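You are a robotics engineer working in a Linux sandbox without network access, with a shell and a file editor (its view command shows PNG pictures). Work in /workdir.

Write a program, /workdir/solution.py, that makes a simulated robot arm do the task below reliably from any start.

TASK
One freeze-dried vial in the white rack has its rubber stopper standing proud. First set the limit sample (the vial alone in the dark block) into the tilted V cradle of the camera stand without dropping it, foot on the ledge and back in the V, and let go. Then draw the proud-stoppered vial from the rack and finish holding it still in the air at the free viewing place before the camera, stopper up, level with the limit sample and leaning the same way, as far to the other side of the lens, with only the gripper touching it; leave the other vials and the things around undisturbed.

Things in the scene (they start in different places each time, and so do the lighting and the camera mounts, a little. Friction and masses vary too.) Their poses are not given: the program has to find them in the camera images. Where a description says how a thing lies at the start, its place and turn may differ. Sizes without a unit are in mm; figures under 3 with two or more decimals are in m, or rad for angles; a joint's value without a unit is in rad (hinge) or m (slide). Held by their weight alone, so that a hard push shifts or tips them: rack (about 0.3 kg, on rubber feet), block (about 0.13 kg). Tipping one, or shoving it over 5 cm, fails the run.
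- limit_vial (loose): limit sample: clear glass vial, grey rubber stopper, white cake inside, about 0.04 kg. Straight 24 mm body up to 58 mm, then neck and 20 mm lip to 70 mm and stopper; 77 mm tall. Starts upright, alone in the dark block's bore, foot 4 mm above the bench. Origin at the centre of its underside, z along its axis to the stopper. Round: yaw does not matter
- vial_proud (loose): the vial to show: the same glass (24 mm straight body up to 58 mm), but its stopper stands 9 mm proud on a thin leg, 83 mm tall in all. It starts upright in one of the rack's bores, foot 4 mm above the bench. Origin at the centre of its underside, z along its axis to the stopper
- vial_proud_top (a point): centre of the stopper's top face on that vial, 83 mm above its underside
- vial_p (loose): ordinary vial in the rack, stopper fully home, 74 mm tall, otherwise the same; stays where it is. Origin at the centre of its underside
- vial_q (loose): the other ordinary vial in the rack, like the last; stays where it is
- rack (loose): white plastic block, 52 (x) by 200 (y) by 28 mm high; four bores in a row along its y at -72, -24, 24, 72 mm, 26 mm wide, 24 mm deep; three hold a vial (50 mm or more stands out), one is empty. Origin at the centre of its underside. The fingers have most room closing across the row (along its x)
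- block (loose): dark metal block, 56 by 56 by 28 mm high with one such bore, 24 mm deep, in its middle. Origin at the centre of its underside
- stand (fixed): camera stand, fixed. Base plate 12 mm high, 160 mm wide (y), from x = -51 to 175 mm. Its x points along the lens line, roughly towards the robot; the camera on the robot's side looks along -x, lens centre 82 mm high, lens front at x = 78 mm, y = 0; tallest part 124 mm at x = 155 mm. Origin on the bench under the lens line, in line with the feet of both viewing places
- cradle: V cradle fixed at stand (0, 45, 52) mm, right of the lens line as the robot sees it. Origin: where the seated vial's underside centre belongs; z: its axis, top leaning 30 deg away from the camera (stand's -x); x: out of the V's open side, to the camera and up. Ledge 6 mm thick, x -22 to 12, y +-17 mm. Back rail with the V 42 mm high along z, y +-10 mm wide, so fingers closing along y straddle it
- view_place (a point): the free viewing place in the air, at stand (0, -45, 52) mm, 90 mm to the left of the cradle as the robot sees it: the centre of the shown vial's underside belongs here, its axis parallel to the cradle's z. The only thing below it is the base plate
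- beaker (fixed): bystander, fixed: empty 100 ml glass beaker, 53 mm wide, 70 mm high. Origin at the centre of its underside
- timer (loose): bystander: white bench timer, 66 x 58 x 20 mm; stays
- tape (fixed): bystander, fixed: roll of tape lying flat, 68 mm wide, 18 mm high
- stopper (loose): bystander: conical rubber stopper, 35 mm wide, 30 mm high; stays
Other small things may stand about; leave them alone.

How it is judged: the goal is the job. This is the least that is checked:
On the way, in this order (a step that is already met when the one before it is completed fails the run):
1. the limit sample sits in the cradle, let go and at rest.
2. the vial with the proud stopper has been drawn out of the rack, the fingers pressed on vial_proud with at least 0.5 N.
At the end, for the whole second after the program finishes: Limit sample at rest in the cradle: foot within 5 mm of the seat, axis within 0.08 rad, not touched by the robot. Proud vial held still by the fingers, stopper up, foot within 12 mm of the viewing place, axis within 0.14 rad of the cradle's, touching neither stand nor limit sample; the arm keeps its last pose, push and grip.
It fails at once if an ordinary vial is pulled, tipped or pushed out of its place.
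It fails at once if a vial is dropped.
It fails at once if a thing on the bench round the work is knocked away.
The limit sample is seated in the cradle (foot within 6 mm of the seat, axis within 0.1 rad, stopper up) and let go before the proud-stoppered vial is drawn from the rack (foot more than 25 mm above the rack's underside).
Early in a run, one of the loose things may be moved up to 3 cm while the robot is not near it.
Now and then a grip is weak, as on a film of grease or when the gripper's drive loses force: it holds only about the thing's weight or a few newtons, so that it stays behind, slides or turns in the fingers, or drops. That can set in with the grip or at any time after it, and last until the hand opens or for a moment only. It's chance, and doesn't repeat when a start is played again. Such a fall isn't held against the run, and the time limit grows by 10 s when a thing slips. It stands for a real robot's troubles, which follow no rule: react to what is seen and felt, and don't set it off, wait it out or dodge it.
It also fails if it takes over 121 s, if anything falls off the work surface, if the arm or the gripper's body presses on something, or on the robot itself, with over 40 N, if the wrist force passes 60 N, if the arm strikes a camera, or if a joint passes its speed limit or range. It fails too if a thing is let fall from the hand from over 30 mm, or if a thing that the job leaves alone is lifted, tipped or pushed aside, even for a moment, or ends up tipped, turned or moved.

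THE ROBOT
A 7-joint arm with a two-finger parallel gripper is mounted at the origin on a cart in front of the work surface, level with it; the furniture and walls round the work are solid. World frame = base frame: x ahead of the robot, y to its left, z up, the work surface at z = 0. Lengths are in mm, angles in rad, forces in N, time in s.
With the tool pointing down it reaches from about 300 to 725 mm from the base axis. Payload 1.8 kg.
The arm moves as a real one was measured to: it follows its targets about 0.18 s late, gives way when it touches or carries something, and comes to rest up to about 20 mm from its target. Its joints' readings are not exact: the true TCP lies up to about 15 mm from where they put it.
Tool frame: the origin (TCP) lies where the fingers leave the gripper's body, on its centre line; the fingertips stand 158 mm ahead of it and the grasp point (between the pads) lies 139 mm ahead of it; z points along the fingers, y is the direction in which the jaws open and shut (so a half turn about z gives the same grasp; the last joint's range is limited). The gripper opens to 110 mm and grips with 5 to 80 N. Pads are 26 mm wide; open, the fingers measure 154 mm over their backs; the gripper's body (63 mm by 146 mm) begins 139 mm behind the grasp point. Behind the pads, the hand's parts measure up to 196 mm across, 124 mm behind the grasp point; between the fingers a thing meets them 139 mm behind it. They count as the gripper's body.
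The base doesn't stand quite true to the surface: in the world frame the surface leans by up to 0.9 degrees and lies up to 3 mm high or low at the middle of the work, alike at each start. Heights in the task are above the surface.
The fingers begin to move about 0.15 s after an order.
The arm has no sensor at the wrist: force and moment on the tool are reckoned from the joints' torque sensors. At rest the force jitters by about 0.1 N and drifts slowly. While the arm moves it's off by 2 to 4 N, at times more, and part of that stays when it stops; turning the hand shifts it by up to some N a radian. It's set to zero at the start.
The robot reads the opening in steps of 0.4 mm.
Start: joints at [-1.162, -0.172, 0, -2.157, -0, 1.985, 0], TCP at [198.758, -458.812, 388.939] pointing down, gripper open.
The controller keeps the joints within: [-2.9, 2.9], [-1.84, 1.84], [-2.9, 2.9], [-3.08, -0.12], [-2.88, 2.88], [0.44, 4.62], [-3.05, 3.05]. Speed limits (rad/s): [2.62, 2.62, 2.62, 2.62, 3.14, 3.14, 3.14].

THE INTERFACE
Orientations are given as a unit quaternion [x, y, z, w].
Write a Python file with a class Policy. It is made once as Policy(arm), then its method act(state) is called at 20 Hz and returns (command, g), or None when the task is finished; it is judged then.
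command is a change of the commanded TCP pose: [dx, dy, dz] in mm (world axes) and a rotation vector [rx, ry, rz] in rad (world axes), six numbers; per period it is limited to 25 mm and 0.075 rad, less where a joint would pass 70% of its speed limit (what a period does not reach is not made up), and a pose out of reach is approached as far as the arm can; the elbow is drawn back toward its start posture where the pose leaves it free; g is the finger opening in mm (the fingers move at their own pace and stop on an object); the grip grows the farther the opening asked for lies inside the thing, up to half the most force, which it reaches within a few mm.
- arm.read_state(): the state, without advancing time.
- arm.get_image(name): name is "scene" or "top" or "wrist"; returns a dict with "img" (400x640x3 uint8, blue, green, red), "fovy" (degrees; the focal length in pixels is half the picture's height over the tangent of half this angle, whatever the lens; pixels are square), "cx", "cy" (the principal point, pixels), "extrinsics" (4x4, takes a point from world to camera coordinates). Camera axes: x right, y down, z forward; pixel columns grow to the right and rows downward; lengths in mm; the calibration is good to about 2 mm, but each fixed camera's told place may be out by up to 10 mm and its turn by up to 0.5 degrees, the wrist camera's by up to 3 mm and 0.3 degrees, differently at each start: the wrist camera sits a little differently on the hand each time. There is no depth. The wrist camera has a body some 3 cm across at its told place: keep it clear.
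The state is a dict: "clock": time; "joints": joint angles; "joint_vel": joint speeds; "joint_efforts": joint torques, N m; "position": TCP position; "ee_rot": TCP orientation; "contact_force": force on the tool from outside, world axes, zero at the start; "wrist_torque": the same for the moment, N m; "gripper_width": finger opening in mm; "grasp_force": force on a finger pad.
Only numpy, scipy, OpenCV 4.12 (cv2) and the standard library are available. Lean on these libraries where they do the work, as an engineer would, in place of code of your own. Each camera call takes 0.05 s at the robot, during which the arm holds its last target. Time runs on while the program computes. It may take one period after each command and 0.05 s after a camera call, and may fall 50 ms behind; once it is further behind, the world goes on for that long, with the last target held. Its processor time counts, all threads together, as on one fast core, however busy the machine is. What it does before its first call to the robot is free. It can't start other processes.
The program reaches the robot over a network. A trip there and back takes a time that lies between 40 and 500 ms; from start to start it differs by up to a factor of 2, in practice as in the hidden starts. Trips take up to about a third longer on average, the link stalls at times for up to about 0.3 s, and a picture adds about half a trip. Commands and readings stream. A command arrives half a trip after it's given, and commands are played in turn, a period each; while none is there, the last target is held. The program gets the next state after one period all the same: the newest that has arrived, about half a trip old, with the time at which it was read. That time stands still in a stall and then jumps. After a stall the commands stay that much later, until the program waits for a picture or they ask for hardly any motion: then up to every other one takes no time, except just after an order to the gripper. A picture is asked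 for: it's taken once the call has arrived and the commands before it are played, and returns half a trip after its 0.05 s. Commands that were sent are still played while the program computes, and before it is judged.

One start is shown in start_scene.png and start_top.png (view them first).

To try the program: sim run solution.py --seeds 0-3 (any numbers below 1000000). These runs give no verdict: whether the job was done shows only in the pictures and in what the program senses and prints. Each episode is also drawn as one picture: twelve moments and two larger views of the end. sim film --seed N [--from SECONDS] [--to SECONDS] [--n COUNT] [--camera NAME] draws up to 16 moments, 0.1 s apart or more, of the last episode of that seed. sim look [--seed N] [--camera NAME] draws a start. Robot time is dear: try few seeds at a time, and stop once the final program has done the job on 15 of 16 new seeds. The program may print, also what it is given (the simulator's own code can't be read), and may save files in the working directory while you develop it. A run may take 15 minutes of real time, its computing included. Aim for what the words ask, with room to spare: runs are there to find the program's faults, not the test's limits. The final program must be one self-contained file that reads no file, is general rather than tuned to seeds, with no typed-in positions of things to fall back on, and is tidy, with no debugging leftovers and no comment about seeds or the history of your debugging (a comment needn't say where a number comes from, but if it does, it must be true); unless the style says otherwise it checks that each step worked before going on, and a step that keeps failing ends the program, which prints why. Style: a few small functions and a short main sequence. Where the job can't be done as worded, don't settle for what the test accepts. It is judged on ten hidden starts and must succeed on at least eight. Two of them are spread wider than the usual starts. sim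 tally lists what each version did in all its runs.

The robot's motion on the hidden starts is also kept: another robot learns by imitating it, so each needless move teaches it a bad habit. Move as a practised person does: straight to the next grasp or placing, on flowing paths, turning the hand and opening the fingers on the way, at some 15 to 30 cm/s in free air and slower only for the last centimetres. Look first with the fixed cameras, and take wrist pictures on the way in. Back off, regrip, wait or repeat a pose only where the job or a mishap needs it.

View /workdir/start_scene.png

View /workdir/start_top.png

```bash
cd /workdir; ls -la; sim --help; sim run --help; sim look --help; sim film --help; nproc; python3 -V
```

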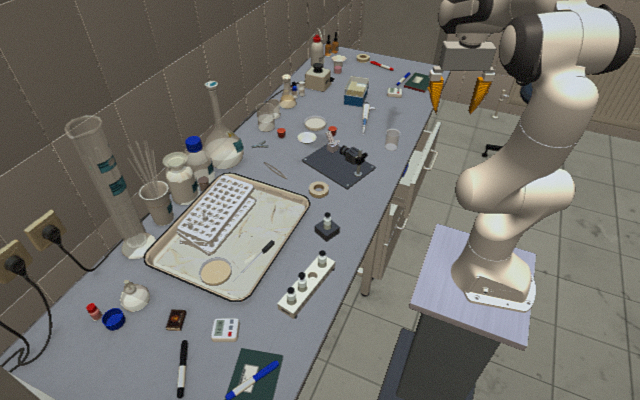

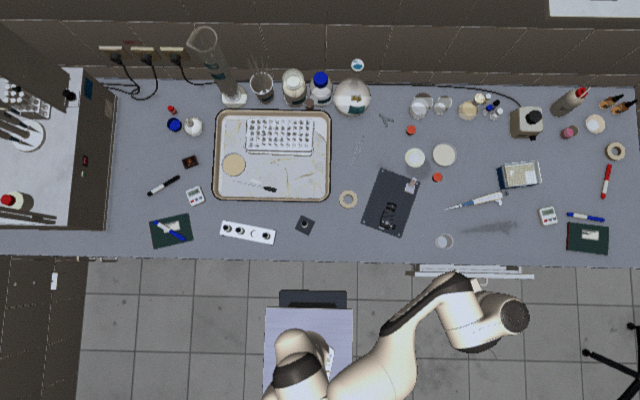

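```text
total 888
drwxr-xr-x  3 agent agent   4096 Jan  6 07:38 .
drwxr-xr-x 23 root  root    4096 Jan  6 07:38 ..
drwxr-xr-x  2 agent agent   4096 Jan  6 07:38 pics
-rw-r--r--  1 agent agent 460377 Jan  1  1970 start_scene.png
-rw-r--r--  1 agent agent 432699 Jan  1  1970 start_top.png
usage: sim [-h] {run,look,film,tally} ...

positional arguments:
  {run,look,film,tally}

options:
  -h, --help            show this help message and exit
usage: sim run [-h] [--seeds SEEDS] [--film] program

positional arguments:
  program

options:
  -h, --help     show this help message and exit
  --seeds SEEDS
  --film
usage: sim look [-h] [--seed SEED] [--camera CAMERA]

options:
  -h, --help       show this help message and exit
  --seed SEED
  --camera CAMERA
usage: sim film [-h] [--seed SEED] [--from START] [--to STOP] [--n N]
                [--camera CAMERA]

options:
  -h, --help       show this help message and exit
  --seed SEED
  --from START
  --to STOP
  --n N
  --camera CAMERA
4
Python 3.13.15
```

```bash
cd /workdir; for s in 0 1 2; do sim look --seed $s; done; sim look --seed 0 --camera wrist; ls -la . pics; sim tally; python3 -c "import matplotlib; print('mpl')"; pip list 2>/dev/null
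```

```text
picture: /workdir/pics/look_1.png
picture: /workdir/pics/look_2.png
picture: /workdir/pics/look_3.png
picture: /workdir/pics/look_4.png
.:
total 888
drwxr-xr-x  3 agent agent   4096 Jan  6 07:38 .
drwxr-xr-x 23 root  root    4096 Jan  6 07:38 ..
drwxr-xr-x  2 agent agent   4096 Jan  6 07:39 pics
-rw-r--r--  1 agent agent 460377 Jan  1  1970 start_scene.png
-rw-r--r--  1 agent agent 432699 Jan  1  1970 start_top.png

pics:
total 1648
drwxr-xr-x 2 agent agent   4096 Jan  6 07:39 .
drwxr-xr-x 3 agent agent   4096 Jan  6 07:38 ..
-rw-r--r-- 1 agent agent 444886 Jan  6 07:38 look_1.png
-rw-r--r-- 1 agent agent 453333 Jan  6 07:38 look_2.png
-rw-r--r-- 1 agent agent 456913 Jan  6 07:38 look_3.png
-rw-r--r-- 1 agent agent 318025 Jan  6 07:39 look_4.png
no runs yet
Traceback (most recent call last):
  File "<string>", line 1, in <module>
    import matplotlib; print('mpl')
    ^^^^^^^^^^^^^^^^^
ModuleNotFoundError: No module named 'matplotlib'
```

View /workdir/pics/look_1.png

View /workdir/pics/look_2.png

View /workdir/pics/look_4.png

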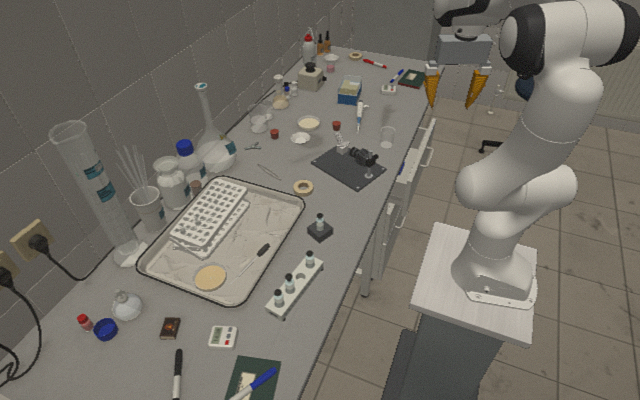

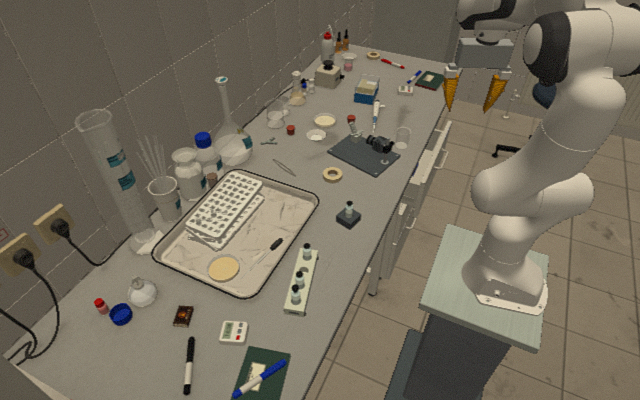

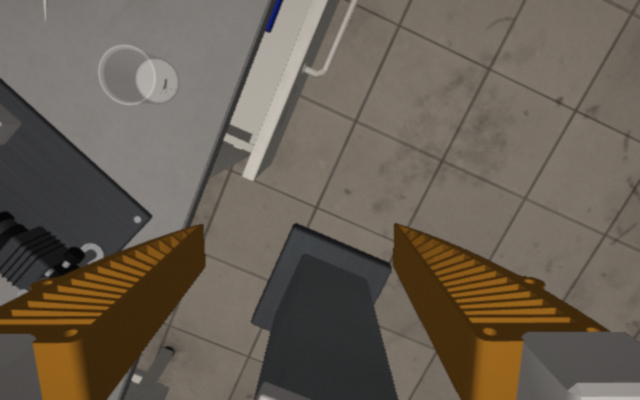

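```bash
cd /workdir; mkdir -p dev data; cat > dev/probe0.py <<'E'
import numpy as np, pickle, time, os
class Policy:
    def __init__(s, arm): s.arm=arm
    def act(s, st):
        d={n:s.arm.get_image(n) for n in ('top','scene','wrist')}
        d['state']=st
        print(st, s.arm.read_state()['clock'])
        for n in ('top','scene','wrist'): print(n,{k:v for k,v in d[n].items() if k!='img'})
        pickle.dump(d,open('/workdir/data/start_%d.pkl'%(time.time_ns()),'wb'))
        return None
E
time sim run dev/probe0.py --seeds 0-1; ls data
```

```text
seed 0: ran (3.03 s)
  peaks (forces smoothed over 0.04 s; joint_speed as a share of its limit): {'wrist_N': 0.09, 'joint_speed': 0.0}
  printed:
    {'clock': 0.0, 'joints': array([-1.16200255e+00, -1.61334524e-01,  4.98712361e-06, -2.15628319e+00,
            1.93932339e-06,  1.98545893e+00,  4.94906725e-06]), 'joint_vel': array([-2.20254434e-03, -6.04765127e-04, -1.50796897e-03,  1.42066754e-05,
            1.06904846e-03,  3.54390784e-03,  3.31692222e-04]), 'joint_efforts': array([-7.90187844e-03, -2.84523990e+01, -1.72150157e-01,  2.60633334e+01,
            7.54616384e-01,  2.88442360e+00, -3.27418367e-02]), 'position': array([ 199.06469882, -459.51673899,  383.97720766]), 'ee_rot': array([ 0.83590387, -0.54885535, -0.00396603, -0.00260465]), 'contact_force': array([0., 0., 0.]), 'wrist_torque': array([-0.00440378, -0.00284853, -0.00662398]), 'grasp_force': 0.0, 'gripper_width': 110.376} 1.5083
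    top {'fovy': 50.295316215730615, 'cx': 318.45714612116404, 'cy': 205.0011814398182, 'extrinsics': array([[-2.36241069e-04, -9.99945719e-01, -1.04164459e-02,
            -1.96217182e+01],
           [-9.90974558e-01,  1.63041959e-03, -1.34040172e-01,
             5.37092693e+02],
           [ 1.34049880e-01,  1.02907671e-02, -9.90921152e-01,
             1.49944400e+03],
           [ 0.00000000e+00,  0.00000000e+00,  0.00000000e+00,
             1.00000000e+00]])}
    scene {'fovy': 51.1868134506212, 'cx': 316.18444271498635, 'cy': 195.41772558729332, 'extrinsics': array([[-9.21426838e-01, -3.88205706e-01, -1.63985618e-02,
             4.35181611e+02],
           [-2.62351188e-01,  6.52726564e-01, -7.10717867e-01,
             2.13997071e+02],
           [ 2.86608508e-01, -6.50572334e-01, -7.03286002e-01,
             1.16141181e+03],
           [ 0.00000000e+00,  0.00000000e+00,  0.00000000e+00,
             1.00000000e+00]])}
    wrist {'fovy': 53.75110992197295, 'cx': 318.24293877963544, 'cy': 203.4345503398582, 'extrinsics': array([[-9.17439122e-01, -3.97875595e-01,  6.84678221e-04,
            -1.27539318e+01],
           [-3.87461152e-01,  8.93813547e-01,  2.25768020e-01,
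             4.57512138e+02],
           [-9.04395598e-02,  2.06863127e-01, -9.74180852e-01,
             5.63795579e+02],
           [ 0.00000000e+00,  0.00000000e+00,  0.00000000e+00,
             1.00000000e+00]])}
seed 1: ran (2.86 s)
  peaks (forces smoothed over 0.04 s; joint_speed as a share of its limit): {'wrist_N': 0.09, 'joint_speed': 0.0}
  printed:
    {'clock': 0.0, 'joints': array([-1.16199943e+00, -1.61331668e-01,  6.41109864e-07, -2.15628629e+00,
            2.81965129e-06,  1.98546717e+00, -1.21060736e-06]), 'joint_vel': array([-0.0019058 ,  0.00014886,  0.00236365,  0.00176974,  0.00132378,
            0.00200357,  0.00091307]), 'joint_efforts': array([-5.59852637e-03, -2.84352599e+01, -1.63910753e-01,  2.60837356e+01,
            7.69883701e-01,  2.89100623e+00, -3.30101893e-02]), 'position': array([ 199.06458594, -459.5177384 ,  383.9750296 ]), 'ee_rot': array([ 0.83590515, -0.54885342, -0.00396465, -0.00260467]), 'contact_force': array([0., 0., 0.]), 'wrist_torque': array([ 0.00653661, -0.01495546,  0.00442472]), 'grasp_force': 0.0, 'gripper_width': 110.376} 1.4
    top {'fovy': 50.295316215730615, 'cx': 318.45714612116404, 'cy': 205.0011814398182, 'extrinsics': array([[-1.90752812e-02, -9.99753585e-01, -1.13535747e-02,
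            -2.11885235e+01],
           [-9.93427741e-01,  2.02339748e-02, -1.12658378e-01,
             4.99399149e+02],
           [ 1.12860345e-01,  9.12996578e-03, -9.93568914e-01,
             1.50352831e+03],
           [ 0.00000000e+00,  0.00000000e+00,  0.00000000e+00,
             1.00000000e+00]])}
    scene {'fovy': 51.1868134506212, 'cx': 316.18444271498635, 'cy': 195.41772558729332, 'extrinsics': array([[-9.00477721e-01, -4.34871951e-01, -5.12442909e-03,
             4.82817837e+02],
           [-3.03085984e-01,  6.35955195e-01, -7.09718167e-01,
             2.23493167e+02],
           [ 3.11895431e-01, -6.37532255e-01, -7.04467078e-01,
             1.15535310e+03],
           [ 0.00000000e+00,  0.00000000e+00,  0.00000000e+00,
             1.00000000e+00]])}
    wrist {'fovy': 53.75110992197295, 'cx': 318.24293877963544, 'cy': 203.4345503398582, 'extrinsics': array([[-9.17439098e-01, -3.97875650e-01,  6.84613706e-04,
            -1.27513517e+01],
           [-3.87461252e-01,  8.93813595e-01,  2.25767659e-01,
             4.57512572e+02],
           [-9.04393712e-02,  2.06862816e-01, -9.74180936e-01,
             5.63795627e+02],
           [ 0.00000000e+00,  0.00000000e+00,  0.00000000e+00,
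             1.00000000e+00]])}
2 run
start_1799221161164963404.pkl
start_1799221161507779273.pkl

real	0m5.361s
user	0m0.029s
sys	0m0.004s
```

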